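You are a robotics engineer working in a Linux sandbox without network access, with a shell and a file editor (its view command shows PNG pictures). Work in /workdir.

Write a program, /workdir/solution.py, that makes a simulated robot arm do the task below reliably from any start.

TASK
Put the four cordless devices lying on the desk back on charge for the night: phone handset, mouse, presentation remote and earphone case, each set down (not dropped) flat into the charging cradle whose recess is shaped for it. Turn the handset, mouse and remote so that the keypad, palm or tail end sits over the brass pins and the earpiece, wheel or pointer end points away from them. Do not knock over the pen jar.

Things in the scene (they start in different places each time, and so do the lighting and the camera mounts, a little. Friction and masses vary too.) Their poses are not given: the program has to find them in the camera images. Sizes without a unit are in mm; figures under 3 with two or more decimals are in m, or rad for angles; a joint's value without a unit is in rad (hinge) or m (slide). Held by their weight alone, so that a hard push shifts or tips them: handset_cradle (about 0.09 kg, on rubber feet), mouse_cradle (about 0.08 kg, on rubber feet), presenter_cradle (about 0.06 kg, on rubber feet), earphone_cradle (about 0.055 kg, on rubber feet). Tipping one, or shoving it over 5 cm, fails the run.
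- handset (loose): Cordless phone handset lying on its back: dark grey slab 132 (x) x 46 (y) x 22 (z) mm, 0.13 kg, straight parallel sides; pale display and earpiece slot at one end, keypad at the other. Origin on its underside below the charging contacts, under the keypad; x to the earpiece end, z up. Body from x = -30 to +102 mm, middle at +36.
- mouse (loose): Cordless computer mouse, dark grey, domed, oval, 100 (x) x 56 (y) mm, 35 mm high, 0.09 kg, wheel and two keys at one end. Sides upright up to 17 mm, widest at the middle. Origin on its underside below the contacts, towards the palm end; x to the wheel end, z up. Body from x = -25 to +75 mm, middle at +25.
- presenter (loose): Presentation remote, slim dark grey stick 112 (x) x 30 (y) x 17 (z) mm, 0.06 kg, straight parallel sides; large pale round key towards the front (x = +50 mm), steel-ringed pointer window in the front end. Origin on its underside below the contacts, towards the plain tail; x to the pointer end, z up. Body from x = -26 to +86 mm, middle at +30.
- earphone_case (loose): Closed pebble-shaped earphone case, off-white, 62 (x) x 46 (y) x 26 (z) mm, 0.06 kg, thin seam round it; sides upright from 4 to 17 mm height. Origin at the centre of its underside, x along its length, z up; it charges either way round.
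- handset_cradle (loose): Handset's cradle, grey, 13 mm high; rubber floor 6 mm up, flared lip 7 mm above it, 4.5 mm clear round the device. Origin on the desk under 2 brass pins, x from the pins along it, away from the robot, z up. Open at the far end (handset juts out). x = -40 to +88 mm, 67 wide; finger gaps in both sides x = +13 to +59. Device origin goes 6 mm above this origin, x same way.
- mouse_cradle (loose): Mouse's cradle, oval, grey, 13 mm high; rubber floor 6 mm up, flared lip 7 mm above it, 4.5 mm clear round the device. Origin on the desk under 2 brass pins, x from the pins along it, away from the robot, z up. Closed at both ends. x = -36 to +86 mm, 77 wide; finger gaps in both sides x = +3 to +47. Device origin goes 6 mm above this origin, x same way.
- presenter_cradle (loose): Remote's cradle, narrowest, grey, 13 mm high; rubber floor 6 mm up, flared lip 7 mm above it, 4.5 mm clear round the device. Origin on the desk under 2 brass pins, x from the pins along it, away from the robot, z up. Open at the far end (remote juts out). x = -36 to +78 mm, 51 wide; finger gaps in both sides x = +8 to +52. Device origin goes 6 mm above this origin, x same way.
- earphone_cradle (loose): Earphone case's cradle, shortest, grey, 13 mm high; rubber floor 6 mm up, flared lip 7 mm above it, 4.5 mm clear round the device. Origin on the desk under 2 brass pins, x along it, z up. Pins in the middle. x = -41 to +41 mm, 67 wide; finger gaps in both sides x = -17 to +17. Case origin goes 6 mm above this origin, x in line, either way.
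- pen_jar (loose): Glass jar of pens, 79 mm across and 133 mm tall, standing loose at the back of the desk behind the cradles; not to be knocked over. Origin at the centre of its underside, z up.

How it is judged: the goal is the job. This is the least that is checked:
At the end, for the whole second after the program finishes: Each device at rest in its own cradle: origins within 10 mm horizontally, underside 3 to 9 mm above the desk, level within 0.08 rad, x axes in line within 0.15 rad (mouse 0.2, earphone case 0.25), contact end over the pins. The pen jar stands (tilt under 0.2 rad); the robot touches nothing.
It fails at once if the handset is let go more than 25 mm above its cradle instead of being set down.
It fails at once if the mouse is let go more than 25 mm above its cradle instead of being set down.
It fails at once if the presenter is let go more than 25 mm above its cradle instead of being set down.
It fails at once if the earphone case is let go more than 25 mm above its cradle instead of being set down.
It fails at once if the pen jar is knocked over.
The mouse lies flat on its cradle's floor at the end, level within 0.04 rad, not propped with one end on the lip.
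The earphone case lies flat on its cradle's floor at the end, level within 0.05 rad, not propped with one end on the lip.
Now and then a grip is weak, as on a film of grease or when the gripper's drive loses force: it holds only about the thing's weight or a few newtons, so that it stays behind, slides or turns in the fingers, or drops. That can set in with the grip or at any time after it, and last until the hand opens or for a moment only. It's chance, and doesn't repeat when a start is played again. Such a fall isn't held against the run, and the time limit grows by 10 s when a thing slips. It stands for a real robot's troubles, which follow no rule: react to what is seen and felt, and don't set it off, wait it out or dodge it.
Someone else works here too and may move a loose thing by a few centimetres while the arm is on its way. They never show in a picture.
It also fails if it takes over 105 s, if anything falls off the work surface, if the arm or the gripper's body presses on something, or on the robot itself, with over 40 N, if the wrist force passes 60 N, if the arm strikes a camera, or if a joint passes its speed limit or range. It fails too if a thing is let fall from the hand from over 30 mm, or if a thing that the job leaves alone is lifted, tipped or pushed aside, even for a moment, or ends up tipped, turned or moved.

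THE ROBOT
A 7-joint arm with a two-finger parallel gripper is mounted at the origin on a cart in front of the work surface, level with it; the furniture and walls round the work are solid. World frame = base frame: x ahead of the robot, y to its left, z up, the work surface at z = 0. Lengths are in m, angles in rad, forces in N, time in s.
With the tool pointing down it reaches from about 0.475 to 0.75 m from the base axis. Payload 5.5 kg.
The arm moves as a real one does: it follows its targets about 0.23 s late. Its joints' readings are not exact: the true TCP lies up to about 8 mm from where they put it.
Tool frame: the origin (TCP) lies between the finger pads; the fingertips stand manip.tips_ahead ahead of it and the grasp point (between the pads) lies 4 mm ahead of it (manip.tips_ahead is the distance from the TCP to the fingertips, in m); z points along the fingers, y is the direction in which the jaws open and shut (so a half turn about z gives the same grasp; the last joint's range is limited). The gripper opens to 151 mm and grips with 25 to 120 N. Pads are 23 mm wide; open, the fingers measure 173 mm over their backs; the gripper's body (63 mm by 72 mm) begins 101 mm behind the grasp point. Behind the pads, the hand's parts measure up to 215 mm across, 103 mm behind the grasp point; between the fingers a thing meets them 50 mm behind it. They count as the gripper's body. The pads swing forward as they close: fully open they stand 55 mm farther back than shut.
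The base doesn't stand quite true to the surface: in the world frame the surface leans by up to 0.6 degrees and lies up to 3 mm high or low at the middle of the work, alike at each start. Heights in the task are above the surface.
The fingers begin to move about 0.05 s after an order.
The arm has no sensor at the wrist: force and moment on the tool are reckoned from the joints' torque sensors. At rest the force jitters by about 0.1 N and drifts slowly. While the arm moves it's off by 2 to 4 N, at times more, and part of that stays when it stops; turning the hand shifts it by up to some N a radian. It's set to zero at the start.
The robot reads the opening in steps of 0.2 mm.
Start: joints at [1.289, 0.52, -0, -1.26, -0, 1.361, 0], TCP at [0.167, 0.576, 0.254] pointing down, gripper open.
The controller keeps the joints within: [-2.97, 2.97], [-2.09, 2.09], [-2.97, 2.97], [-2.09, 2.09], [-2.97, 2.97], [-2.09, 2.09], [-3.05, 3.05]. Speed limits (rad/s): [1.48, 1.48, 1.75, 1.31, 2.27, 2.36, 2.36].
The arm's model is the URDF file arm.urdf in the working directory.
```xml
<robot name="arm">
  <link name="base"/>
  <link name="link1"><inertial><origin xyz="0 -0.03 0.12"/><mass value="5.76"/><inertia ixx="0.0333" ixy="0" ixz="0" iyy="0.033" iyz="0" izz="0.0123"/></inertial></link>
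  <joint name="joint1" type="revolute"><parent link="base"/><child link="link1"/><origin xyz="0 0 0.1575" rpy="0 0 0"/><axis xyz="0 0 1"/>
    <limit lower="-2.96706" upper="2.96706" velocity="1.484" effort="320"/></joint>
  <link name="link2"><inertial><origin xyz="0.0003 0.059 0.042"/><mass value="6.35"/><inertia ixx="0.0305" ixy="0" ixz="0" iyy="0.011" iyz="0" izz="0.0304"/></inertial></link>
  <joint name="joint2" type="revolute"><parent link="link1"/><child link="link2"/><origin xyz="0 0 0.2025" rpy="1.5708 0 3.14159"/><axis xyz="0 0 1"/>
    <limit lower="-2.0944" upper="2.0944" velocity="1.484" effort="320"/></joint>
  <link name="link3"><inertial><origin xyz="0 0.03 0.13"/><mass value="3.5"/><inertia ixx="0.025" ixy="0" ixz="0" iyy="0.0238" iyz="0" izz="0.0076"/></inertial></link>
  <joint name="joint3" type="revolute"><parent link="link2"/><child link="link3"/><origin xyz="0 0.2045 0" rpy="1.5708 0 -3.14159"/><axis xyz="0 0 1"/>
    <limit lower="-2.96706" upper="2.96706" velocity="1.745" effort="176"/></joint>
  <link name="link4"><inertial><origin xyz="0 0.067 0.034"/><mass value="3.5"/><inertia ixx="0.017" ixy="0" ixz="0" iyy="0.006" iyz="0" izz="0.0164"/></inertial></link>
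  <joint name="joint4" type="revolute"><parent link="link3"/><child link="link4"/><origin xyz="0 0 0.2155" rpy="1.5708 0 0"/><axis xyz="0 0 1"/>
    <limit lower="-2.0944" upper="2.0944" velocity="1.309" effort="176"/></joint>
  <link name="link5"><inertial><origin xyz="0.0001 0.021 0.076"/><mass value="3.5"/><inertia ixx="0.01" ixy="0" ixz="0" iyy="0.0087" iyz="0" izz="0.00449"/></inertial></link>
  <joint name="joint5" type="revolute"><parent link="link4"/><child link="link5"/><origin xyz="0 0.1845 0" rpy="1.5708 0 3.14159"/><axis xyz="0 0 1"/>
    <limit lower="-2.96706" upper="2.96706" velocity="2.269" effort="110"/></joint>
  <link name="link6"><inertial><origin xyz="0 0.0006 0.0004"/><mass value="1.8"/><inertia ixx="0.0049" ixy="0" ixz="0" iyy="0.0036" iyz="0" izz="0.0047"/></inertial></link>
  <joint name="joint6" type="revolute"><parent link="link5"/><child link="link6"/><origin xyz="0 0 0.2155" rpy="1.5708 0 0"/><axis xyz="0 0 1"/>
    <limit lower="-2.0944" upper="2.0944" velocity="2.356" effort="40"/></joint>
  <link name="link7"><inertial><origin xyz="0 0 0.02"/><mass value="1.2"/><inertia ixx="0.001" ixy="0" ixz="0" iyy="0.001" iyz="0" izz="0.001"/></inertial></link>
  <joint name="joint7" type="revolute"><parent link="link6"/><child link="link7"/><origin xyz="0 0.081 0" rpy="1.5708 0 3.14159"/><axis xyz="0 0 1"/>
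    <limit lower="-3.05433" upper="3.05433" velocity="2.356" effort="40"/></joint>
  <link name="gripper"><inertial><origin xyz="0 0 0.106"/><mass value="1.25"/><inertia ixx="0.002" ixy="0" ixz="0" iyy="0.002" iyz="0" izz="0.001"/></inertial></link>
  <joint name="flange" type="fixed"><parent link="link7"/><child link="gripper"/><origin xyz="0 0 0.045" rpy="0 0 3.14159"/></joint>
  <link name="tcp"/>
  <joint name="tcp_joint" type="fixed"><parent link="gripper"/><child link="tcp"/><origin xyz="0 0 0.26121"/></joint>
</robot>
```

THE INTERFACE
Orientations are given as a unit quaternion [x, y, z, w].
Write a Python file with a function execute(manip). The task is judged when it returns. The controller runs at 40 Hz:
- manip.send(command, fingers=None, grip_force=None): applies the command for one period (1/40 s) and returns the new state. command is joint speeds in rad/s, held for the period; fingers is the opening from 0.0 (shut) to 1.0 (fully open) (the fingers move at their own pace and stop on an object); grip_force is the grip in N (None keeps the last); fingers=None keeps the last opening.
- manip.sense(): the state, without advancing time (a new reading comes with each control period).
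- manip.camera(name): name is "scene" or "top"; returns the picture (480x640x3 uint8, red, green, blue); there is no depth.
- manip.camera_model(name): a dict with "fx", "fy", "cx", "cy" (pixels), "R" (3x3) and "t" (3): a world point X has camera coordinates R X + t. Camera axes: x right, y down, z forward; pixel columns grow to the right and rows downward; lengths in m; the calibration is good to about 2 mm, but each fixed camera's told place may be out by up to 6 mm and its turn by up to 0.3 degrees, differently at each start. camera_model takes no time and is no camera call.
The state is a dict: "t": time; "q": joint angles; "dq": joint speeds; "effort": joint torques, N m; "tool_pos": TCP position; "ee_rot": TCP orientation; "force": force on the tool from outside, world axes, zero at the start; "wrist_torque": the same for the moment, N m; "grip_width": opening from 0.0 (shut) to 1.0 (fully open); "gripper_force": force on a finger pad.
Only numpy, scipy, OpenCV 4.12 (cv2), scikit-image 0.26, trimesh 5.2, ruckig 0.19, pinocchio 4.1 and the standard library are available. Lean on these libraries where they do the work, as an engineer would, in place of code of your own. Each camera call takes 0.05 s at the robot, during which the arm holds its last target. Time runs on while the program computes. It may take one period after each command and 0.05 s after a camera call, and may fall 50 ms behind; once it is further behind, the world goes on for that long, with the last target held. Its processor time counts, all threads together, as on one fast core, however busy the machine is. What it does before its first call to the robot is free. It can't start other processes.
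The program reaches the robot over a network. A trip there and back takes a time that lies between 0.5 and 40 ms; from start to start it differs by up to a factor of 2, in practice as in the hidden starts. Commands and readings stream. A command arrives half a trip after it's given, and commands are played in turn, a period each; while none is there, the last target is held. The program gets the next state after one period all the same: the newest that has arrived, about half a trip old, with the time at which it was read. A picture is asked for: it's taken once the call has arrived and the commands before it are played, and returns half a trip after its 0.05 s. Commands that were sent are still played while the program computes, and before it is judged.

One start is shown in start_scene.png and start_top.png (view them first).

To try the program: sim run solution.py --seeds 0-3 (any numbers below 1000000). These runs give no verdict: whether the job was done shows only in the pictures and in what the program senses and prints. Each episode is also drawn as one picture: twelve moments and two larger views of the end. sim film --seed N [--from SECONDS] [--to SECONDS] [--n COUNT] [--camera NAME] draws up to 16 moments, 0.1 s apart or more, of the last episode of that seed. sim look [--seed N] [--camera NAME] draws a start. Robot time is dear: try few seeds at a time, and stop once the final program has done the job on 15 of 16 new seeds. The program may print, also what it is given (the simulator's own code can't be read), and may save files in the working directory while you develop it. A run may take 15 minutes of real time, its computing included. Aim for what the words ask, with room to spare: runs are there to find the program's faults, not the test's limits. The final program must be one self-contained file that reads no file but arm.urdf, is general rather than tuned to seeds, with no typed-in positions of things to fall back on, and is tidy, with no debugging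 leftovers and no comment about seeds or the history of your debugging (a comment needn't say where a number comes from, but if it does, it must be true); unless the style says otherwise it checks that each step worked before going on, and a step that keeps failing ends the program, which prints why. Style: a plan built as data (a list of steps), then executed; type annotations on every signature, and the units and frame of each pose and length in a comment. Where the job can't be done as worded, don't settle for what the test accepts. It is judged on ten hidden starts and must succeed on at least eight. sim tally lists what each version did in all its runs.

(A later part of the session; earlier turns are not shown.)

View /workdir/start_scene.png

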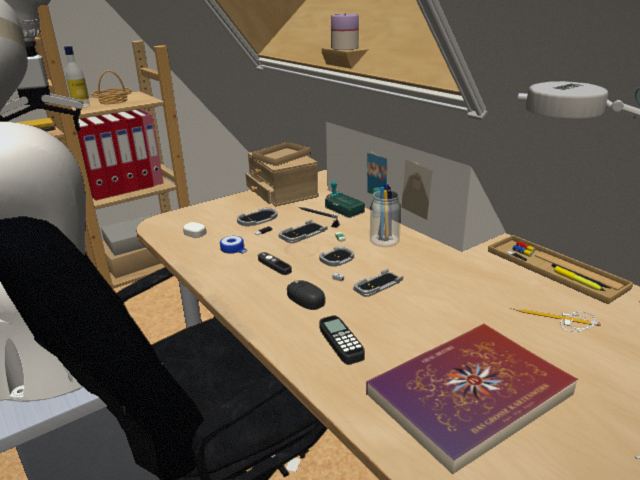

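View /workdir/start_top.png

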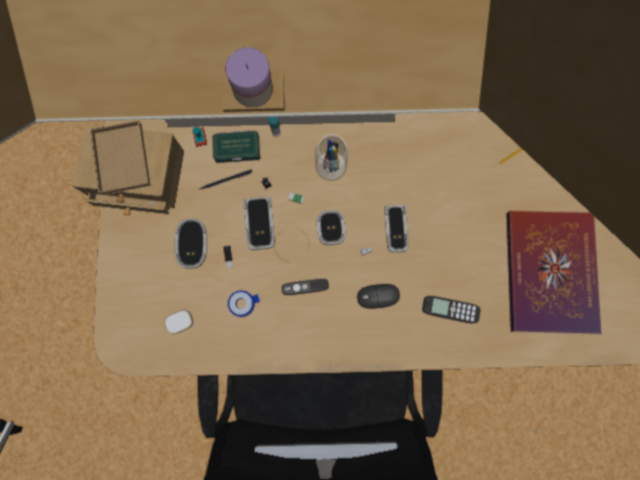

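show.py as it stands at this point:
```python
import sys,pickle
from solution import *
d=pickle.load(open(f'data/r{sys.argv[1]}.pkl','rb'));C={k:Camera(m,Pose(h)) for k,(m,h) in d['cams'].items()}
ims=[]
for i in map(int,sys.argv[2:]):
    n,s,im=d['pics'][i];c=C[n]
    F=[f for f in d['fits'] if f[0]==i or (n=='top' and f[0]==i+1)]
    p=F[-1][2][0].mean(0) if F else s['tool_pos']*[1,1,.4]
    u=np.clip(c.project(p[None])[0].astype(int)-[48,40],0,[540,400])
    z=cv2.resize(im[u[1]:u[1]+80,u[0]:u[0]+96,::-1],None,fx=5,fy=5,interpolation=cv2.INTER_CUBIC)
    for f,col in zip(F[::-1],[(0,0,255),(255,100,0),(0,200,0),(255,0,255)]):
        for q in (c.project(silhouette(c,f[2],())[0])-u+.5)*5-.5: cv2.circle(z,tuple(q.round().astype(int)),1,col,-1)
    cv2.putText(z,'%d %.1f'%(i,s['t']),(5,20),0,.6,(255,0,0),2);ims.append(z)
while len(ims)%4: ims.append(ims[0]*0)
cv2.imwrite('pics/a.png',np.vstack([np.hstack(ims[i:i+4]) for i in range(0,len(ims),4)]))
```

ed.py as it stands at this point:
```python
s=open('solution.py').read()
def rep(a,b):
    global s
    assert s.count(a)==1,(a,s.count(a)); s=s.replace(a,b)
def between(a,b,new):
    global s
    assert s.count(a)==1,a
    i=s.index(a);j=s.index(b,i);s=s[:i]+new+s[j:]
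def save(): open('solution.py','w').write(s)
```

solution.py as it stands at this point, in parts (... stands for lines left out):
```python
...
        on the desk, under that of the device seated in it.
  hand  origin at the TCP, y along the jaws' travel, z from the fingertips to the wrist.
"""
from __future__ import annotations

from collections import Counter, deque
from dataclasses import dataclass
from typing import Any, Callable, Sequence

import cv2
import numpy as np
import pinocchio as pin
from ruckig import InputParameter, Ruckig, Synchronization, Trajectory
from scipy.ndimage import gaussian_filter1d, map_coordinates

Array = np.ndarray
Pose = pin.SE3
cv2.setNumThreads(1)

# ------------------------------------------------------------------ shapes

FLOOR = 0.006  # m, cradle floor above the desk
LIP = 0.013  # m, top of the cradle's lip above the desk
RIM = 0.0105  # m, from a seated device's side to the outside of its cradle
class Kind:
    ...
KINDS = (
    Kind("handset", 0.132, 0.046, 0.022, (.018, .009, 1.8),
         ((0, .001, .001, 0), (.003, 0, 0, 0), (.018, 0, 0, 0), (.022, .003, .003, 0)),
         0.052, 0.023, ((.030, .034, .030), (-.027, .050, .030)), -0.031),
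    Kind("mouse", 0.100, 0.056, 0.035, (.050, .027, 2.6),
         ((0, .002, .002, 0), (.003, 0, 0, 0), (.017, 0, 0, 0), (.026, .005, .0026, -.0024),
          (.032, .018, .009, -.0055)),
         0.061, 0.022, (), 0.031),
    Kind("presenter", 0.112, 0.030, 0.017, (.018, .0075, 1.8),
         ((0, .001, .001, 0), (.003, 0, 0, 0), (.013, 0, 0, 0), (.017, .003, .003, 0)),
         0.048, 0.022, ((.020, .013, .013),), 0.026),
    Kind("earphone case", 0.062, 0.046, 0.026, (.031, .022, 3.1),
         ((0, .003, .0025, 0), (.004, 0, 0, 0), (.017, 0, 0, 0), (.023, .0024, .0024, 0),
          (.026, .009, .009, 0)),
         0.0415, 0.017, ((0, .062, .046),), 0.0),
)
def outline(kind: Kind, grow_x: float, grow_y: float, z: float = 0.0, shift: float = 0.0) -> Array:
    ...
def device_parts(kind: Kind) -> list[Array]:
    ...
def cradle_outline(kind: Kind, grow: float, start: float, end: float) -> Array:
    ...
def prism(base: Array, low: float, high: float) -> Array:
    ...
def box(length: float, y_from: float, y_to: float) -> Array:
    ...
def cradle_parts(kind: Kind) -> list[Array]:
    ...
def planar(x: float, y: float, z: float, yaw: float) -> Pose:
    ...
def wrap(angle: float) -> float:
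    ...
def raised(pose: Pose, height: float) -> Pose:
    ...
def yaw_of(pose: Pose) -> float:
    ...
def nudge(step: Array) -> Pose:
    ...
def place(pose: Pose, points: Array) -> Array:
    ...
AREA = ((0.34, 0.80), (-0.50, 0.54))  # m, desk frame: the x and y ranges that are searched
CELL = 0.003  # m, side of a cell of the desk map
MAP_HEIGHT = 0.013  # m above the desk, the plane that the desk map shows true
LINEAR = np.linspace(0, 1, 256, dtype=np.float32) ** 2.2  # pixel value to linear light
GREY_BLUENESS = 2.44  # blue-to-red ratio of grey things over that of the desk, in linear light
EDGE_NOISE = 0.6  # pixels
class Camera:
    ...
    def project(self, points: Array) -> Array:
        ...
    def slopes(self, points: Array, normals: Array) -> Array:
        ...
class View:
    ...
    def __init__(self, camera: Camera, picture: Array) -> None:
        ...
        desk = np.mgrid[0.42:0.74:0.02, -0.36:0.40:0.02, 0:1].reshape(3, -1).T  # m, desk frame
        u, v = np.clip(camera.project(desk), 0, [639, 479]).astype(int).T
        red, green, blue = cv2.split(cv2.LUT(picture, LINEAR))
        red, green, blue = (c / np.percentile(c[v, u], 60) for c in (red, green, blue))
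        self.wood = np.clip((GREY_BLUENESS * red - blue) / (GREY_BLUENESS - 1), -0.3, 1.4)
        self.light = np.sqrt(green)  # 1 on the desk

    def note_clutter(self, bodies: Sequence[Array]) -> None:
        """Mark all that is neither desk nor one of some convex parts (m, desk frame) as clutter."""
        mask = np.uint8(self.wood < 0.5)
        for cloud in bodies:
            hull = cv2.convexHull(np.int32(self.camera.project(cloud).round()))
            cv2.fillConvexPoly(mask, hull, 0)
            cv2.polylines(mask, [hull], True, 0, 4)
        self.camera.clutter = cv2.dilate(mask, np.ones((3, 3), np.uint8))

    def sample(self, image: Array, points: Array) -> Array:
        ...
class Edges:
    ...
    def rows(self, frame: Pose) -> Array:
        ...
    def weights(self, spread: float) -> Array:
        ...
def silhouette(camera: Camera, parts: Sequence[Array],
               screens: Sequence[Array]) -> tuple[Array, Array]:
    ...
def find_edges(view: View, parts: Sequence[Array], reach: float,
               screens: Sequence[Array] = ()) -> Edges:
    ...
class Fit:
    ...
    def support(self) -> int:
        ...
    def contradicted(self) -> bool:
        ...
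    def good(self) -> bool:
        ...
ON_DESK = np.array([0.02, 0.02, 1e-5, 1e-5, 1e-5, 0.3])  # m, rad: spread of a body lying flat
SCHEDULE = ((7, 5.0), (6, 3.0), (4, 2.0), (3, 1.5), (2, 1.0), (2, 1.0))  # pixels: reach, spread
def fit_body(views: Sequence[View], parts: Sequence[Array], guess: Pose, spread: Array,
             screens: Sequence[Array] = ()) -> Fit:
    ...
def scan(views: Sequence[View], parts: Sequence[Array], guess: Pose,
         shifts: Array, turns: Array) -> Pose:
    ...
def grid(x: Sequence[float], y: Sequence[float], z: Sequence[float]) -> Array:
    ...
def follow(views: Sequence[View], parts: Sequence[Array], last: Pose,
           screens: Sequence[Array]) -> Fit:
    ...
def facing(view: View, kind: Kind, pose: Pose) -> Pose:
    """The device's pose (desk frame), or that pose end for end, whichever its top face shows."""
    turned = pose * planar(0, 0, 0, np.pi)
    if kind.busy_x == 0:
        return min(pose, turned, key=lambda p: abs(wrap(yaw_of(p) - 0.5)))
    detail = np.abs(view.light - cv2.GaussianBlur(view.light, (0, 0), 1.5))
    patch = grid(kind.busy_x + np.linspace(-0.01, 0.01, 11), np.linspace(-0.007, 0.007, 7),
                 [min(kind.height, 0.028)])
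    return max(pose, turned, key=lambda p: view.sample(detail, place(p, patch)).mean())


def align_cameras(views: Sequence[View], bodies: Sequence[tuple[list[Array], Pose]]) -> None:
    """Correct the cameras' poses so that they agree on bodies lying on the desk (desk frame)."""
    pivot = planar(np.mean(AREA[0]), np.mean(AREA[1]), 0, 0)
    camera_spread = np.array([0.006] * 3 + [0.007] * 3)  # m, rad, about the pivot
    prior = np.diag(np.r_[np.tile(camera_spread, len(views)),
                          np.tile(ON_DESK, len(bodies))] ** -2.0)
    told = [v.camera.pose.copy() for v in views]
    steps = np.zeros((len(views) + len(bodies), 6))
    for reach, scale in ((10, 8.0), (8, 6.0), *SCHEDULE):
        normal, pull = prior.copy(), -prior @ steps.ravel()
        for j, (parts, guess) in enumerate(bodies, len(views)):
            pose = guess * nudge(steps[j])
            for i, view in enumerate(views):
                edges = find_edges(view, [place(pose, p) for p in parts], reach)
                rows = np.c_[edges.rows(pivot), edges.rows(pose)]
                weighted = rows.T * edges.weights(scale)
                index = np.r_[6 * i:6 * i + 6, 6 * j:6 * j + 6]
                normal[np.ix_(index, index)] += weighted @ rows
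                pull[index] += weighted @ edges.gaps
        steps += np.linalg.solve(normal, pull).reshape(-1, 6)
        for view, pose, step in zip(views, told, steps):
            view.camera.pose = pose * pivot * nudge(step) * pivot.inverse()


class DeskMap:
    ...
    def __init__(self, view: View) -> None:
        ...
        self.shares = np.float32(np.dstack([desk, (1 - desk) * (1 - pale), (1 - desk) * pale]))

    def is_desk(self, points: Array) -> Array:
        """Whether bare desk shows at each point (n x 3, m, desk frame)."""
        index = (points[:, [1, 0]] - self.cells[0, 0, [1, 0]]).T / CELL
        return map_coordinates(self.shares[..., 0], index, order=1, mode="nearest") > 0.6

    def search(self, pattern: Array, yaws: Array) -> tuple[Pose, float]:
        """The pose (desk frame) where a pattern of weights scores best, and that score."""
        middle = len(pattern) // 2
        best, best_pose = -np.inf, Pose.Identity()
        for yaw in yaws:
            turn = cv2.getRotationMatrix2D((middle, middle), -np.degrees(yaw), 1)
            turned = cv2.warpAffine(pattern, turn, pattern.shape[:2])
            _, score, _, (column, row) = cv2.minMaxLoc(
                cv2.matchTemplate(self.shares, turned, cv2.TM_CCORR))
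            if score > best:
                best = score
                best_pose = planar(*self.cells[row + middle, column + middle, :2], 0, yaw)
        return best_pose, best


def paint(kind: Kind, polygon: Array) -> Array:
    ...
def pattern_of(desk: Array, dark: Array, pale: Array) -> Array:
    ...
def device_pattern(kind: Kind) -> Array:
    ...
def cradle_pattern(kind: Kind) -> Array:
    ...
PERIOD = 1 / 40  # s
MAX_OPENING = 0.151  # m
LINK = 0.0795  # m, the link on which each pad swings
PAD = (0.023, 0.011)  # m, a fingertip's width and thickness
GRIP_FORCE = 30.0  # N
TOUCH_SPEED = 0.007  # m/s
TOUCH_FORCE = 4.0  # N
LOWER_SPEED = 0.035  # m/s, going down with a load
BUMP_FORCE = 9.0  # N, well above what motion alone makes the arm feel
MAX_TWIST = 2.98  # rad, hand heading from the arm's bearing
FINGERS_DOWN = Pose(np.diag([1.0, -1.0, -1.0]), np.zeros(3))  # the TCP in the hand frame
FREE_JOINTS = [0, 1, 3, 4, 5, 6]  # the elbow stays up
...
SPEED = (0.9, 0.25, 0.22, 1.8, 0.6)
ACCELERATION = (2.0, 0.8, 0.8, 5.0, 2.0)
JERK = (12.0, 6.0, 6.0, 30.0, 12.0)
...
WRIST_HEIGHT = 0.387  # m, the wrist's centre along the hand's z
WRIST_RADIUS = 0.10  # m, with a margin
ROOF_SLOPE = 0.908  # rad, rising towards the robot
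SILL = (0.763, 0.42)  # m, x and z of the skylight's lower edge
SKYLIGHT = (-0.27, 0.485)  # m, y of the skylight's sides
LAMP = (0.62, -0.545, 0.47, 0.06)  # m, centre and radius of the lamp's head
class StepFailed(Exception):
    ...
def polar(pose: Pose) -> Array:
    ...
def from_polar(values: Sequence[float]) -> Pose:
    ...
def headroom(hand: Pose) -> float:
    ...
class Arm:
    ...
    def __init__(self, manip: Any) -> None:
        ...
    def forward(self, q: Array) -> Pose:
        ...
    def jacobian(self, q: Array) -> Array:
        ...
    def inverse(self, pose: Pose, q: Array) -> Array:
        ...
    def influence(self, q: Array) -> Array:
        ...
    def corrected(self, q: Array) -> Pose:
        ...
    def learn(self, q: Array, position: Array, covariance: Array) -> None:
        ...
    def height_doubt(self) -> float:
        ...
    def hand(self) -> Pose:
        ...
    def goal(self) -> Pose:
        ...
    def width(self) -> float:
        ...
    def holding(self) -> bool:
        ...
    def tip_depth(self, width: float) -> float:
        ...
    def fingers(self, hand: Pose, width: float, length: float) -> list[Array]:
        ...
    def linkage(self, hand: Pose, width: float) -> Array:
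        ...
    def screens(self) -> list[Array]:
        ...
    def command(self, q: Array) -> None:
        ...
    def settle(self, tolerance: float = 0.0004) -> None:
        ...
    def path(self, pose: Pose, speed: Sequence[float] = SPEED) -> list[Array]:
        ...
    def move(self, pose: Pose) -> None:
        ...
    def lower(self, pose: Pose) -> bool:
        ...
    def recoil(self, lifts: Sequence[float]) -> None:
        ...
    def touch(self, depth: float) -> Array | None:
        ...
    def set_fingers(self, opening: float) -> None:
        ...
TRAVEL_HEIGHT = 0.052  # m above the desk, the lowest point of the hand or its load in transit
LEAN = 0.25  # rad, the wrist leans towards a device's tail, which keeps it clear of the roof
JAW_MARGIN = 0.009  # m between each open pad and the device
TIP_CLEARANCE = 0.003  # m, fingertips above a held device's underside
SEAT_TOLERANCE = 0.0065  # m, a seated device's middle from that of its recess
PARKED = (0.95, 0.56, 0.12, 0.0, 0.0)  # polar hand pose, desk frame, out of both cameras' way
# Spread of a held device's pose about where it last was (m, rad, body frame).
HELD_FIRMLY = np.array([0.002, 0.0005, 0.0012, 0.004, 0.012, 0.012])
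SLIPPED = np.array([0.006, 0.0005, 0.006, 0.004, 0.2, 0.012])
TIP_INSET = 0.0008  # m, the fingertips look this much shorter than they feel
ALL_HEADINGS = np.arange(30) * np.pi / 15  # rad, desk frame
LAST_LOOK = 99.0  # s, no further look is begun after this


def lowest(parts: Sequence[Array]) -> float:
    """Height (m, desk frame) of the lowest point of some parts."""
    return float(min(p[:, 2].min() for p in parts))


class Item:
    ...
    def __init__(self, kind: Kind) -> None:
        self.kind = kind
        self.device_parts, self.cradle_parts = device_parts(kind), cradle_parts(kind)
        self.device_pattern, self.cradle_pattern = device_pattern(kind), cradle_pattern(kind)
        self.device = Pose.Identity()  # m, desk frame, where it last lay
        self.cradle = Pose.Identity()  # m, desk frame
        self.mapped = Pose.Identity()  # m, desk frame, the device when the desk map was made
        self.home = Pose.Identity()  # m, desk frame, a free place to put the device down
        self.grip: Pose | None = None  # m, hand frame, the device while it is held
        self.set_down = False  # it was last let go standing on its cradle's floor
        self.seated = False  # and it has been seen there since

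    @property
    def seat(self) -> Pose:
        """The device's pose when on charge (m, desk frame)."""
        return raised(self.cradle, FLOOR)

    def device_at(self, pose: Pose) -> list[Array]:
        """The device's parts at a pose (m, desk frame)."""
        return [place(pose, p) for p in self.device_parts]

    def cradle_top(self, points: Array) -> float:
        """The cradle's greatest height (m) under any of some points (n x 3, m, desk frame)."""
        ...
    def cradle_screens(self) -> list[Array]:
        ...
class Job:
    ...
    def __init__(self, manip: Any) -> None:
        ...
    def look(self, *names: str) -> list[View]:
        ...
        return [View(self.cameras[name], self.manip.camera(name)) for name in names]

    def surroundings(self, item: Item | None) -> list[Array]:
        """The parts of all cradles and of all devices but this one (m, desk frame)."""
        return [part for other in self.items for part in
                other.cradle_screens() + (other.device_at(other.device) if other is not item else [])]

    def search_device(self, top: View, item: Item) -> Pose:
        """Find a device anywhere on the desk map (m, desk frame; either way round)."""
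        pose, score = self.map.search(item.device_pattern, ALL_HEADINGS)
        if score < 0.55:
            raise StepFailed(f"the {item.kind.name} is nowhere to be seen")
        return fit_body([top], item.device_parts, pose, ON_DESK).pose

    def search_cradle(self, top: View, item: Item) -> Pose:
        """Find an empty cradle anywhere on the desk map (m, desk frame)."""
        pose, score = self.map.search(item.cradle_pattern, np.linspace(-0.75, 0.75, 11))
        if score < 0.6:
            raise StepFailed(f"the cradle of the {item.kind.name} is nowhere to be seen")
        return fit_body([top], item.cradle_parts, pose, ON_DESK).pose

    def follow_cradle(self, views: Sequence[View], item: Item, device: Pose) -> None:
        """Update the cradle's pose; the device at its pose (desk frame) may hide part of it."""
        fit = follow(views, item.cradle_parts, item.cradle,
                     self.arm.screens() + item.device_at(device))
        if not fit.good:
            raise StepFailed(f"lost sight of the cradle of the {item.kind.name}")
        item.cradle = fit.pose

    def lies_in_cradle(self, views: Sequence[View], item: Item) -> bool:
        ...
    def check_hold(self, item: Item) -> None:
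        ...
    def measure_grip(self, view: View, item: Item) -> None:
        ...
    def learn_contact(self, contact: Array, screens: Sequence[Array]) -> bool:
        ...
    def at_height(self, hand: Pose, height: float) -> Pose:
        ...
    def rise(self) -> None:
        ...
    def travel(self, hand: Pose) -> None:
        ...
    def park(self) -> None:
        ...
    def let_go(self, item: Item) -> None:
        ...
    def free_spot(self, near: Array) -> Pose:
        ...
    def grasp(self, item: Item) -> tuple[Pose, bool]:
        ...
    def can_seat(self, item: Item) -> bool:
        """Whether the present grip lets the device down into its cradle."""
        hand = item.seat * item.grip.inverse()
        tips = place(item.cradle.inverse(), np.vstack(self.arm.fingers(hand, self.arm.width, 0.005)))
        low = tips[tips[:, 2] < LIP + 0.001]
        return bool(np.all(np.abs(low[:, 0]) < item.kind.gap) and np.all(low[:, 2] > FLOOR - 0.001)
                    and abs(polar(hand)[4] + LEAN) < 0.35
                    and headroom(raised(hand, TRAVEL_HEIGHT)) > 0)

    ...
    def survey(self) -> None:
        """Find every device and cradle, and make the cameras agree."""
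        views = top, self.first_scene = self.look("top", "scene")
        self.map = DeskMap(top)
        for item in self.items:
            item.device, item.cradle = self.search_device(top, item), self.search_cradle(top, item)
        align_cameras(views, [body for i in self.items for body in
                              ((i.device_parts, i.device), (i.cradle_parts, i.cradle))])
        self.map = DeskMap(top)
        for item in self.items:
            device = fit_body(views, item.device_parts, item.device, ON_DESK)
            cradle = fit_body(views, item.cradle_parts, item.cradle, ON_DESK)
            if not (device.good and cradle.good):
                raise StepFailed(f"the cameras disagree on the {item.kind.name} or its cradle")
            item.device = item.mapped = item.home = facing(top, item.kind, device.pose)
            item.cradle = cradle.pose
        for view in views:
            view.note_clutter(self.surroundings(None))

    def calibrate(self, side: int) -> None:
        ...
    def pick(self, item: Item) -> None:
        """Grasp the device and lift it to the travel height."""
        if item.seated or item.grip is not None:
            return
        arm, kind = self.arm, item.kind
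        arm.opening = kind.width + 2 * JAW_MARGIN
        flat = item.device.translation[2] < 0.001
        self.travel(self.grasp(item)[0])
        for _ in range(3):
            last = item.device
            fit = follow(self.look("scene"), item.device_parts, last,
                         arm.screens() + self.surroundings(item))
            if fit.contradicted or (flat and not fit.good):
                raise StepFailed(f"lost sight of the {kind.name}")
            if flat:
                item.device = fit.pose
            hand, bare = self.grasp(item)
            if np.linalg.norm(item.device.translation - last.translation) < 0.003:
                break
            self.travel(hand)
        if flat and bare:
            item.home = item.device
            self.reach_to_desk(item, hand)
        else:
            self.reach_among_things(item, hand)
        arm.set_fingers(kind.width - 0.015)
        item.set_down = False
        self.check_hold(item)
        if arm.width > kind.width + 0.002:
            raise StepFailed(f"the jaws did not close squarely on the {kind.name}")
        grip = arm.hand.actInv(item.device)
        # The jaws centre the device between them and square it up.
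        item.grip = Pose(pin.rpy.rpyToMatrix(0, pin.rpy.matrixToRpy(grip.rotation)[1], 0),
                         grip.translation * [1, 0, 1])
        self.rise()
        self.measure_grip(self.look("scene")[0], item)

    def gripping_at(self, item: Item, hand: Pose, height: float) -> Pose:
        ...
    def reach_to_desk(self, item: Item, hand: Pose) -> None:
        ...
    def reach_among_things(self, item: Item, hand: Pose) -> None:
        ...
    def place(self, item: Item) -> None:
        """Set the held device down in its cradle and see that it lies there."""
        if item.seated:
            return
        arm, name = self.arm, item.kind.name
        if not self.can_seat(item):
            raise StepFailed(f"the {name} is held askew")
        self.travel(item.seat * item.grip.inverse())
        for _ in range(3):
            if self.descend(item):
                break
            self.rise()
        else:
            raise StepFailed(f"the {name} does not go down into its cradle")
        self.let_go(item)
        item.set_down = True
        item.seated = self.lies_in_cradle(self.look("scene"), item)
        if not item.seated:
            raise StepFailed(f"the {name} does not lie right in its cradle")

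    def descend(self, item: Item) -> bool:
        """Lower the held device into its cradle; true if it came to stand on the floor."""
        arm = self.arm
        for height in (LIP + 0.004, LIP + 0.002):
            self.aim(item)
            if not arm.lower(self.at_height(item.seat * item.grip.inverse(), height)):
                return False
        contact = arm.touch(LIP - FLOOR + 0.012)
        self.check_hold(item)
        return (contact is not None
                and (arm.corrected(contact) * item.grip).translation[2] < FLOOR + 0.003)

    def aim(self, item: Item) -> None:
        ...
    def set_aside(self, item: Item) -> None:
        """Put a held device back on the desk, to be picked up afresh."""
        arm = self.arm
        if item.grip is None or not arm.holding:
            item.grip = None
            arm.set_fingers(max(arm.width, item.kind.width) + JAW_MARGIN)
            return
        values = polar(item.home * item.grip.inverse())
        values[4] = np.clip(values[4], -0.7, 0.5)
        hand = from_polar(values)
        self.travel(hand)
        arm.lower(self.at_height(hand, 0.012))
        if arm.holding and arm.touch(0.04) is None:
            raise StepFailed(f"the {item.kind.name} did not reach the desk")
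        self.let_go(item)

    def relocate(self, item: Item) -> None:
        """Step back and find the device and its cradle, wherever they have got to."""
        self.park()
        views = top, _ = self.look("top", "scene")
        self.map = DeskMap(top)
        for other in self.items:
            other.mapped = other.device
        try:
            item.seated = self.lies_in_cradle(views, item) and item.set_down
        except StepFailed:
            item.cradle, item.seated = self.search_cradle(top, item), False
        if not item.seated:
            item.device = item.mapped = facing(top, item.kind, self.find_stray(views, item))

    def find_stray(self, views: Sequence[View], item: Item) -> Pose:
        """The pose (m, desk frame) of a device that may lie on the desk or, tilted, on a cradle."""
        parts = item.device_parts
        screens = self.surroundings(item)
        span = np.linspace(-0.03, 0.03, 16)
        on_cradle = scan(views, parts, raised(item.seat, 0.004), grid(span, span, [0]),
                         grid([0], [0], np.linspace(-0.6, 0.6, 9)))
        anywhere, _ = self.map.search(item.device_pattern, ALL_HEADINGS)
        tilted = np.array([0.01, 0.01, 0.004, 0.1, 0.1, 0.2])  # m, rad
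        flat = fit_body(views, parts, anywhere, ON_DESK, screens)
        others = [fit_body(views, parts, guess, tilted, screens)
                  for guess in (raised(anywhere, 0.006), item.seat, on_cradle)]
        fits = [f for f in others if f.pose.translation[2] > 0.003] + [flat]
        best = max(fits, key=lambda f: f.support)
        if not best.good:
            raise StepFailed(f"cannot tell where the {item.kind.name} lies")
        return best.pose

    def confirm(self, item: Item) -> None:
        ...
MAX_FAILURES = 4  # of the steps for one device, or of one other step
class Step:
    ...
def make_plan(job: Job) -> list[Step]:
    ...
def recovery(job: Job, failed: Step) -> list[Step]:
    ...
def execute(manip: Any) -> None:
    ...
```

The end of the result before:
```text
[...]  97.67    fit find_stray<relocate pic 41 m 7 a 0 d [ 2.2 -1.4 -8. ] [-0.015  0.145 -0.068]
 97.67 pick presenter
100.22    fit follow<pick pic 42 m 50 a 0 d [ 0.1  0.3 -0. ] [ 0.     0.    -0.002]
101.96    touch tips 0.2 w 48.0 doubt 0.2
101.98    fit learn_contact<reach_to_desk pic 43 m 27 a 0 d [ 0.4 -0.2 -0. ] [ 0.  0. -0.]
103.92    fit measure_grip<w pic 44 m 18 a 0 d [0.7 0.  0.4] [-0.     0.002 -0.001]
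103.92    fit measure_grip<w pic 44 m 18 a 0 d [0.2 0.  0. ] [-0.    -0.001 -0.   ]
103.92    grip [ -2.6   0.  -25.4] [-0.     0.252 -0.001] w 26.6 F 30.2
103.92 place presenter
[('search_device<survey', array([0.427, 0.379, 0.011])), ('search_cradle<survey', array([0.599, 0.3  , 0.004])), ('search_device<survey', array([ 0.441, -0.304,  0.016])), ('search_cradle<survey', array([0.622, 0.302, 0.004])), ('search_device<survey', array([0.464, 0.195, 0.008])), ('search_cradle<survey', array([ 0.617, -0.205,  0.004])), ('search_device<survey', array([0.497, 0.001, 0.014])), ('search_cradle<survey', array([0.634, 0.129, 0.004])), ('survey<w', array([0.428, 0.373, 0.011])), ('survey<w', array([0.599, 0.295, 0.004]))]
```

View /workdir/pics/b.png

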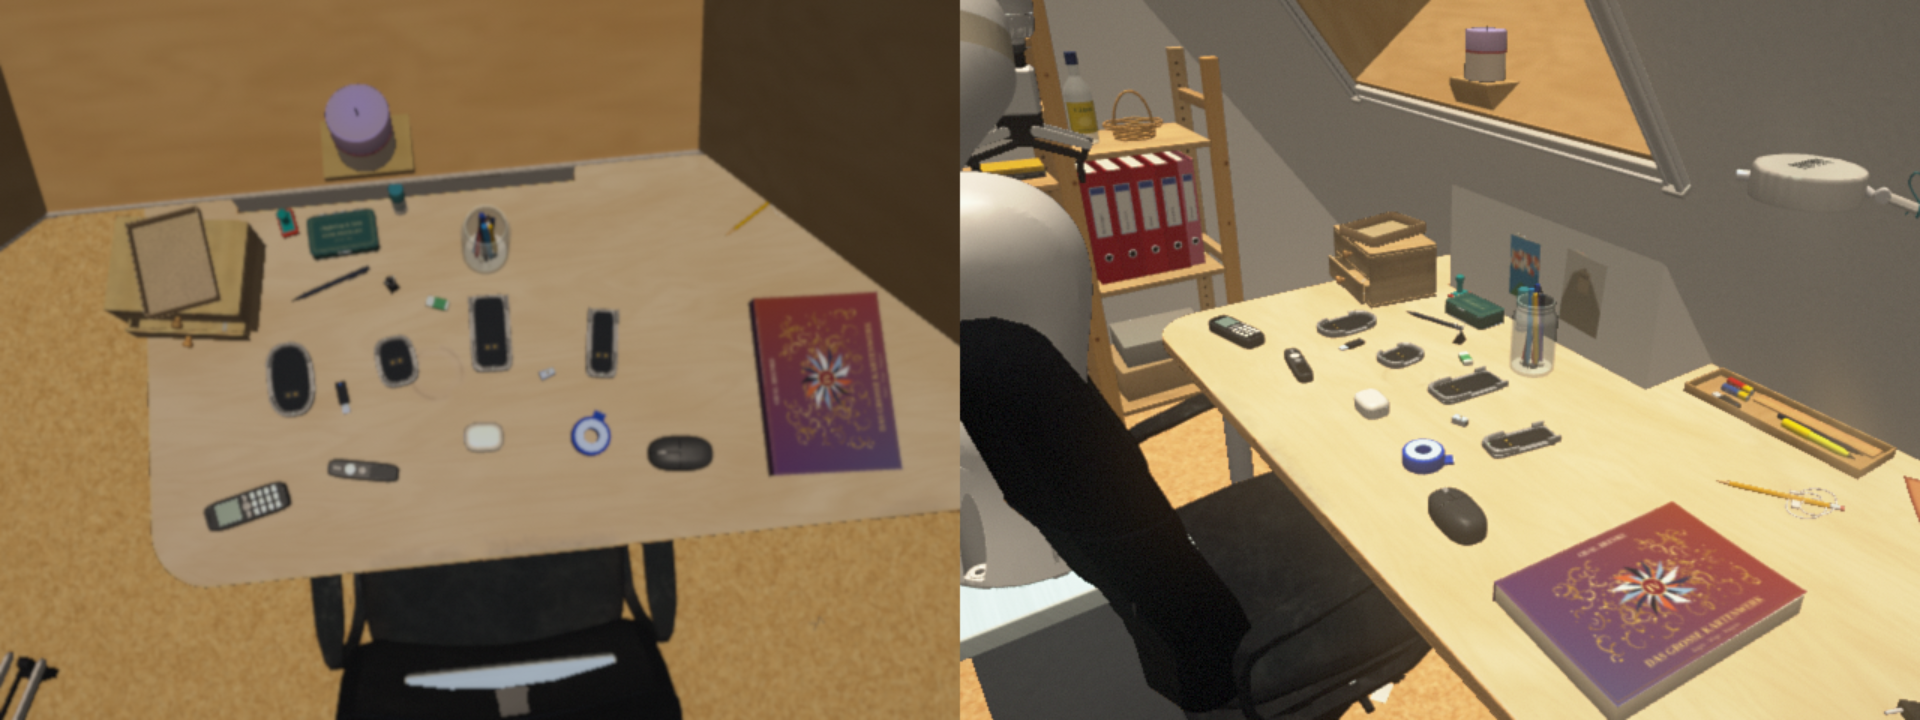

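```bash
cd /workdir; python3 show.py 23897316 30 31 32 33 34 35 36 37 38 39 42 44
```

View /workdir/pics/a.png

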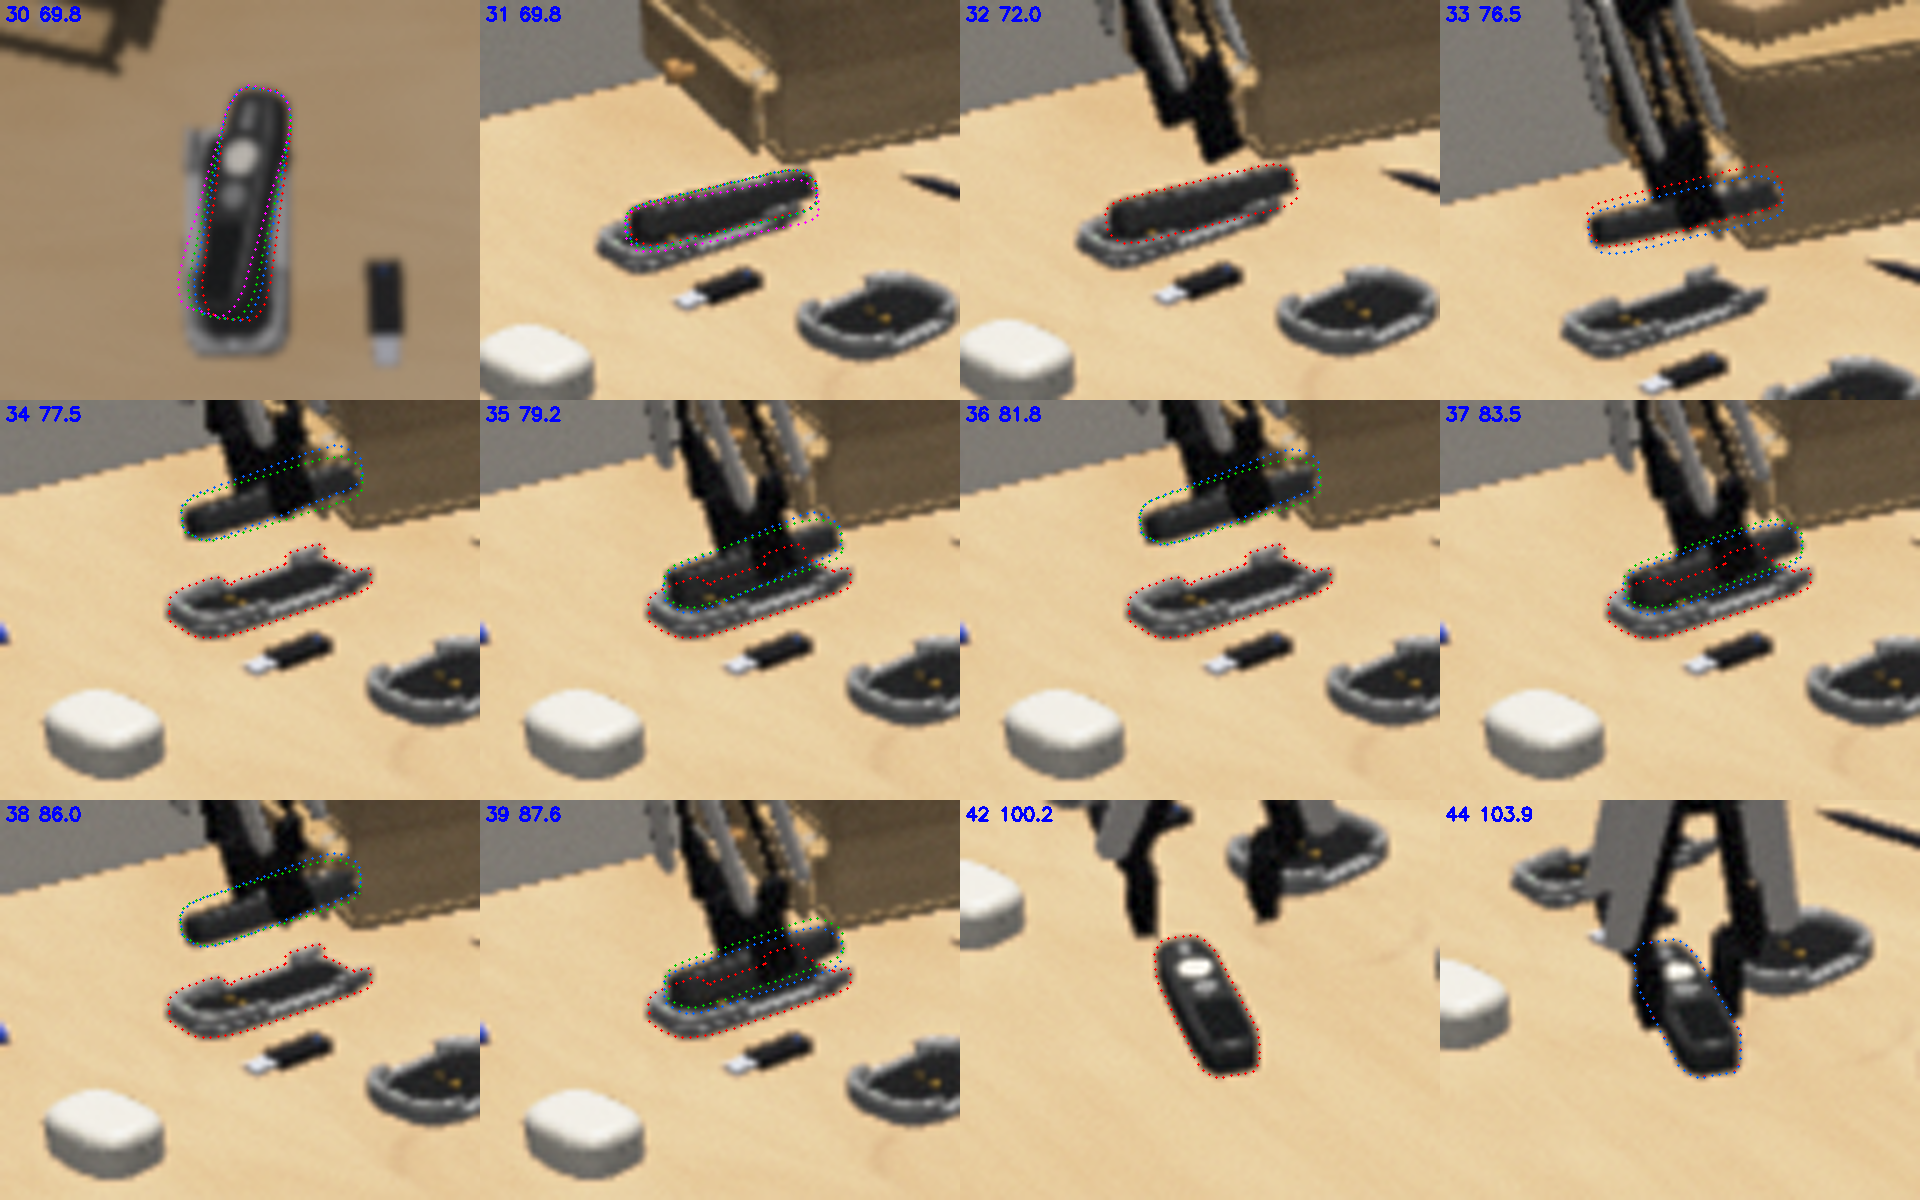

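```bash
cd /workdir; export OMP_NUM_THREADS=1; python3 - <<'E'
from ed import *
between("    def search(self","def paint",'''    def search(self, pattern: Array, yaws: Array, count: int) -> list[Pose]:
        """The `count` separate poses (m, desk frame) where a pattern of weights scores best."""
        middle = len(pattern) // 2
        turns = (cv2.getRotationMatrix2D((middle, middle), -np.degrees(yaw), 1) for yaw in yaws)
        scores = np.stack([
            cv2.matchTemplate(self.shares, cv2.warpAffine(pattern, turn, pattern.shape[:2]),
                              cv2.TM_CCORR) for turn in turns])
        best = scores.max(axis=0)
        poses = []
        for _ in range(count):
            column, row = cv2.minMaxLoc(best)[3]
            x, y, _ = self.cells[row + middle, column + middle]
            poses.append(planar(x, y, 0, yaws[scores[:, row, column].argmax()]))
            cv2.circle(best, (column, row), round(0.04 / CELL), 0, -1)
        return poses


''')
between("    def search_device(","    def follow_cradle",'''    def search(self, top: View, parts: Sequence[Array], pattern: Array, yaws: Array) -> Pose:
        """Find a body that lies free anywhere on the desk map (m, desk frame)."""
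        fits = [fit_body([top], parts, pose, ON_DESK) for pose in self.map.search(pattern, yaws, 3)]
        return max(fits, key=lambda fit: fit.support).pose

''')
rep("            item.device, item.cradle = self.search_device(top, item), self.search_cradle(top, item)\n","            item.device = self.search(top, item.device_parts, item.device_pattern, ALL_HEADINGS)\n            item.cradle = self.search(top, item.cradle_parts, item.cradle_pattern, AWAY_HEADINGS)\n")
rep("            item.cradle, item.seated = self.search_cradle(top, item), False\n","            item.seated = False\n            item.cradle = self.search(top, item.cradle_parts, item.cradle_pattern, AWAY_HEADINGS)\n            self.follow_cradle(views, item, item.seat)\n")
rep("ALL_HEADINGS = np.arange(30) * np.pi / 15  # rad, desk frame\n","ALL_HEADINGS = np.arange(30) * np.pi / 15  # rad, desk frame\nAWAY_HEADINGS = np.linspace(-0.75, 0.75, 11)  # rad, desk frame: cradles point away from the robot\n")
between("        anywhere, _ = self.map.search","        best = max(fits",'''        spots = self.map.search(item.device_pattern, ALL_HEADINGS, 3)
        tilted = np.array([0.01, 0.01, 0.004, 0.2, 0.1, 0.2])  # m, rad
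        propped = [fit_body(views, parts, guess, tilted, screens)
                   for guess in (item.seat, on_cradle, *(raised(spot, 0.006) for spot in spots))]
        fits = [fit_body(views, parts, spot, ON_DESK, screens) for spot in spots]
        fits += [fit for fit in propped if fit.pose.translation[2] > 0.003]
''')
rep("SLIPPED = np.array([0.006, 0.0005, 0.006, 0.004, 0.2, 0.012])","SLIPPED = np.array([0.006, 0.0005, 0.006, 0.15, 0.2, 0.012])")
rep("    def device_at(",'''    def hand_for(self, pose: Pose) -> Pose:
        """The hand pose that holds the device at a pose, except for any roll (m, desk frame)."""
        _, pitch, yaw = pin.rpy.matrixToRpy((pose * self.grip.inverse()).rotation)
        rotation = pin.rpy.rpyToMatrix(0, np.clip(pitch, -0.7, 0.5), yaw)
        return Pose(rotation, pose.translation - rotation @ self.grip.translation)

    def device_at(''')
import ed
ed.s=ed.s.replace("item.seat * item.grip.inverse()","item.hand_for(item.seat)")
between("        values = polar(item.home","        self.travel(hand)\n        arm.lower","        hand = item.hand_for(item.home)\n")
between("        for _ in range(3):\n            if self.descend","        self.let_go(item)",'''        height = self.descend(item)
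        if height > FLOOR + 0.003:
            self.rise()
            height = self.descend(item)
        if height > LIP:
            raise StepFailed(f"the {name} does not go down into its cradle")
''')
between("    def descend(","    def aim(",'''    def descend(self, item: Item) -> float:
        """Lower the held device into its cradle; the height (m, desk frame) at which its underside
        met something gently, or infinity."""
        arm = self.arm
        for height in (LIP + 0.004, LIP + 0.002):
            self.aim(item)
            if not arm.lower(self.at_height(item.hand_for(item.seat), height)):
                return np.inf
        contact = arm.touch(LIP - FLOOR + 0.012)
        self.check_hold(item)
        if contact is None:
            return np.inf
        return lowest(item.device_at(arm.corrected(contact) * item.grip))

''')
rep("def align_cameras",'''def top_face(kind: Kind) -> Array:
    """Points spread over the device's top (n x 3, m, body frame)."""
    points = grid(np.arange(-0.066, 0.067, 0.002), np.arange(-0.028, 0.029, 0.002),
                  [min(kind.height - 0.001, 0.028)])
    inset = 0.004 if kind.busy_x else 0.0
    return points[points_in_poly(points[:, :2], outline(kind, -inset, -inset)[:, :2])]


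def face_offset(top: View, kind: Kind, face: Array, pose: Pose) -> Array:
    """Shift (m, body frame) from a pose (desk frame) to where the top face looks most like `face`."""
    span = np.linspace(-0.012, 0.012, 25)
    shifts = grid(span, span, [0])
    points = top_face(kind)
    seen = top.sample(top.light, place(pose, (shifts[:, None] + points).reshape(-1, 3)))
    likeness = cv2.matchTemplate(seen.reshape(len(shifts), -1), face[None], cv2.TM_CCOEFF_NORMED)
    return shifts[likeness.argmax()]


def align_cameras''')
rep("from scipy.ndimage import gaussian_filter1d, map_coordinates\n","from scipy.ndimage import gaussian_filter1d, map_coordinates\nfrom skimage.measure import points_in_poly\n")
rep("            item.cradle = cradle.pose\n","            item.cradle = cradle.pose\n            item.face = top.sample(top.light, place(item.device, top_face(item.kind)))\n")
rep("        self.grip: Pose","        self.face = np.zeros(0)  # brightness over its top face\n        self.grip: Pose")
save()
E
cat > t11.py <<'E'
import pickle,glob,time
from solution import *
class Mn:
    tips_ahead=.022
    def __init__(s,d):s.d=d;s.q=np.array([1.289,.52,0,-1.26,0,1.361,0])
    def sense(s):return {'q':s.q,'t':0,'grip_width':1,'gripper_force':0}
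    def send(s,c,**k):s.q=s.q+c/40;return s.sense()
    def camera(s,n):return s.d[n]
    def camera_model(s,n):
        m,h=s.d['cams'][n];return dict(fx=m[0,0],fy=m[1,1],cx=m[0,2],cy=m[1,2],R=h[:3,:3],t=h[:3,3])
for f in sorted(glob.glob('data/r*.pkl')):
    d=pickle.load(open(f,'rb'));d['top'],d['scene']=d['pics'][0][2],d['pics'][1][2]
    j=Job(Mn(d));t=time.process_time();j.survey();print(f,round(time.process_time()-t,2),end=' ')
    if d['pics'][-2][0]=='top' and len(d['pics'])>20:
        V=[View(j.cameras[n],im) for n,_,im in d['pics'][-2:]]
        for i in j.items:
            j.lies_in_cradle(V,i);t=time.process_time();print((face_offset(V[0],i.kind,i.face,i.seat)[:2]*1e3).round(),end=' ')
        print(time.process_time()-t)
    else:print([i.cradle.translation[:2].round(2) for i in j.items])
E
python3 t11.py
```

```text
data/r23174360.pkl 1.24 [-1. -2.] [-2. -3.] [-1. -3.] [-1. -4.] 0.03288670799999993
data/r23183104.pkl 1.29 [-3. -1.] [-2. -1.] [-1. -2.] [-5. -3.] 0.0324213870000003
data/r23421025.pkl 1.26 [0. 1.] [-6.  2.] [-1. -1.] [-4.  0.] 0.03431977999999969
data/r23421159.pkl 1.27 [-1.  0.] [-1. -2.] [ 0. -1.] [-2. -2.] 0.03330523899999971
data/r23445249.pkl 1.26 [-2.  0.] [-4. -1.] [-1. -1.] [-4. -3.] 0.031840807000000027
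data/r23459831.pkl 1.3 [-1.  0.] [-1. -1.] [ 0. -1.] [-2. -2.] 0.034034119000001084
data/r23525643.pkl 1.32 [0. 0.] [-2. -2.] [-1. -2.] [-2. -2.] 0.03689764299999965
data/r23549405.pkl 1.4 [-1.  0.] [-1.  0.] [0. 0.] [-1. -1.] 0.036717731999999614
data/r23623873.pkl 1.36 [array([ 0.68, -0.03]), array([0.62, 0.3 ]), array([ 0.64, -0.21]), array([0.63, 0.12])]
data/r23745709.pkl 1.3 [0. 0.] [-1.  0.] [-2. -1.] [-1.  0.] 0.03321313900000078
data/r23761858.pkl 1.38 [array([ 0.68, -0.03]), array([0.62, 0.3 ]), array([ 0.64, -0.21]), array([0.63, 0.12])]
data/r23897316.pkl 1.35 [array([ 0.66, -0.17]), array([ 0.67, -0.03]), array([0.62, 0.3 ]), array([0.64, 0.14])]
```

```bash
cd /workdir; export OMP_NUM_THREADS=1; python3 - <<'E'
from ed import *
rep("    inset = 0.004 if kind.busy_x else 0.0\n    return points[points_in_poly(points[:, :2], outline(kind, -inset, -inset)[:, :2])]","    grow = -0.006 if kind.busy_x else 0.003  # a plain device is known by its edge\n    return points[points_in_poly(points[:, :2], outline(kind, grow, grow)[:, :2])]")
rep("seen = top.sample(top.light, place","seen = top.sample(top.detail, place")
rep("item.face = top.sample(top.light,","item.face = top.sample(top.detail,")
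rep("    detail = np.abs(view.light - cv2.GaussianBlur(view.light, (0, 0), 1.5))\n","")
rep("view.sample(detail, place(p, patch)).mean()","np.abs(view.sample(view.detail, place(p, patch))).mean()")
rep("    def note_clutter",'''    @cached_property
    def detail(self) -> Array:
        """The fine light and dark pattern of all that is not desk."""
        own = self.light * np.clip((0.9 - self.wood) / 0.5, 0, 1)
        return own - cv2.GaussianBlur(own, (0, 0), 2.0)

    def note_clutter''')
rep("from typing","from functools import cached_property\nfrom typing")
rep("brightness over its top face","the pattern on its top face")
rep("np.arange(-0.066, 0.067, 0.002), np.arange(-0.028, 0.029, 0.002)","np.arange(-0.06, 0.061, 0.0025), np.arange(-0.025, 0.026, 0.0025)")
save()
E
sed -i 's/print(time.process_time()-t)/print([round(yaw_of(i.device),1) for i in j.items])/' t11.py; python3 t11.py
```

```text
data/r23174360.pkl 1.36 [-1. -1.] [-2. -2.] [-1. -3.] [-2. -4.] [1.9, 1.5, 1.6, 1.5]
data/r23183104.pkl 1.34 [-3. -1.] [-2. -2.] [-1. -2.] [  3. -12.] [1.2, 1.7, 1.2, 1.3]
data/r23421025.pkl 1.35 [0. 1.] [-2.  1.] [-1. -1.] [-3. -1.] [1.2, 1.2, 1.3, 1.7]
data/r23421159.pkl 1.33 [-1.  0.] [ 0. -1.] [ 0. -1.] [-2. -2.] [1.4, 1.2, 1.4, 1.9]
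data/r23445249.pkl 1.36 [-2. -1.] [-2. -1.] [-1. -1.] [-4. -2.] [1.6, 1.3, 1.6, 1.9]
data/r23459831.pkl 1.4 [-1.  0.] [-1. -1.] [ 0. -1.] [-2.  0.] [1.2, 1.3, 1.5, 1.5]
data/r23525643.pkl 1.31 [0. 0.] [-1. -1.] [-1. -2.] [-2. -2.] [1.3, 1.8, 1.4, 1.6]
data/r23549405.pkl 1.24 [-1.  0.] [0. 0.] [0. 0.] [-2. -3.] [1.5, 1.4, 1.9, 1.8]
data/r23623873.pkl 1.2 [array([ 0.68, -0.03]), array([0.62, 0.3 ]), array([ 0.64, -0.21]), array([0.63, 0.12])]
data/r23745709.pkl 1.2 [0. 0.] [-1.  0.] [-2. -1.] [-2.  0.] [1.8, 1.9, 1.2, 1.8]
data/r23761858.pkl 1.17 [array([ 0.68, -0.03]), array([0.62, 0.3 ]), array([ 0.64, -0.21]), array([0.63, 0.12])]
data/r23897316.pkl 1.27 [array([ 0.66, -0.17]), array([ 0.67, -0.03]), array([0.62, 0.3 ]), array([0.64, 0.14])]
```

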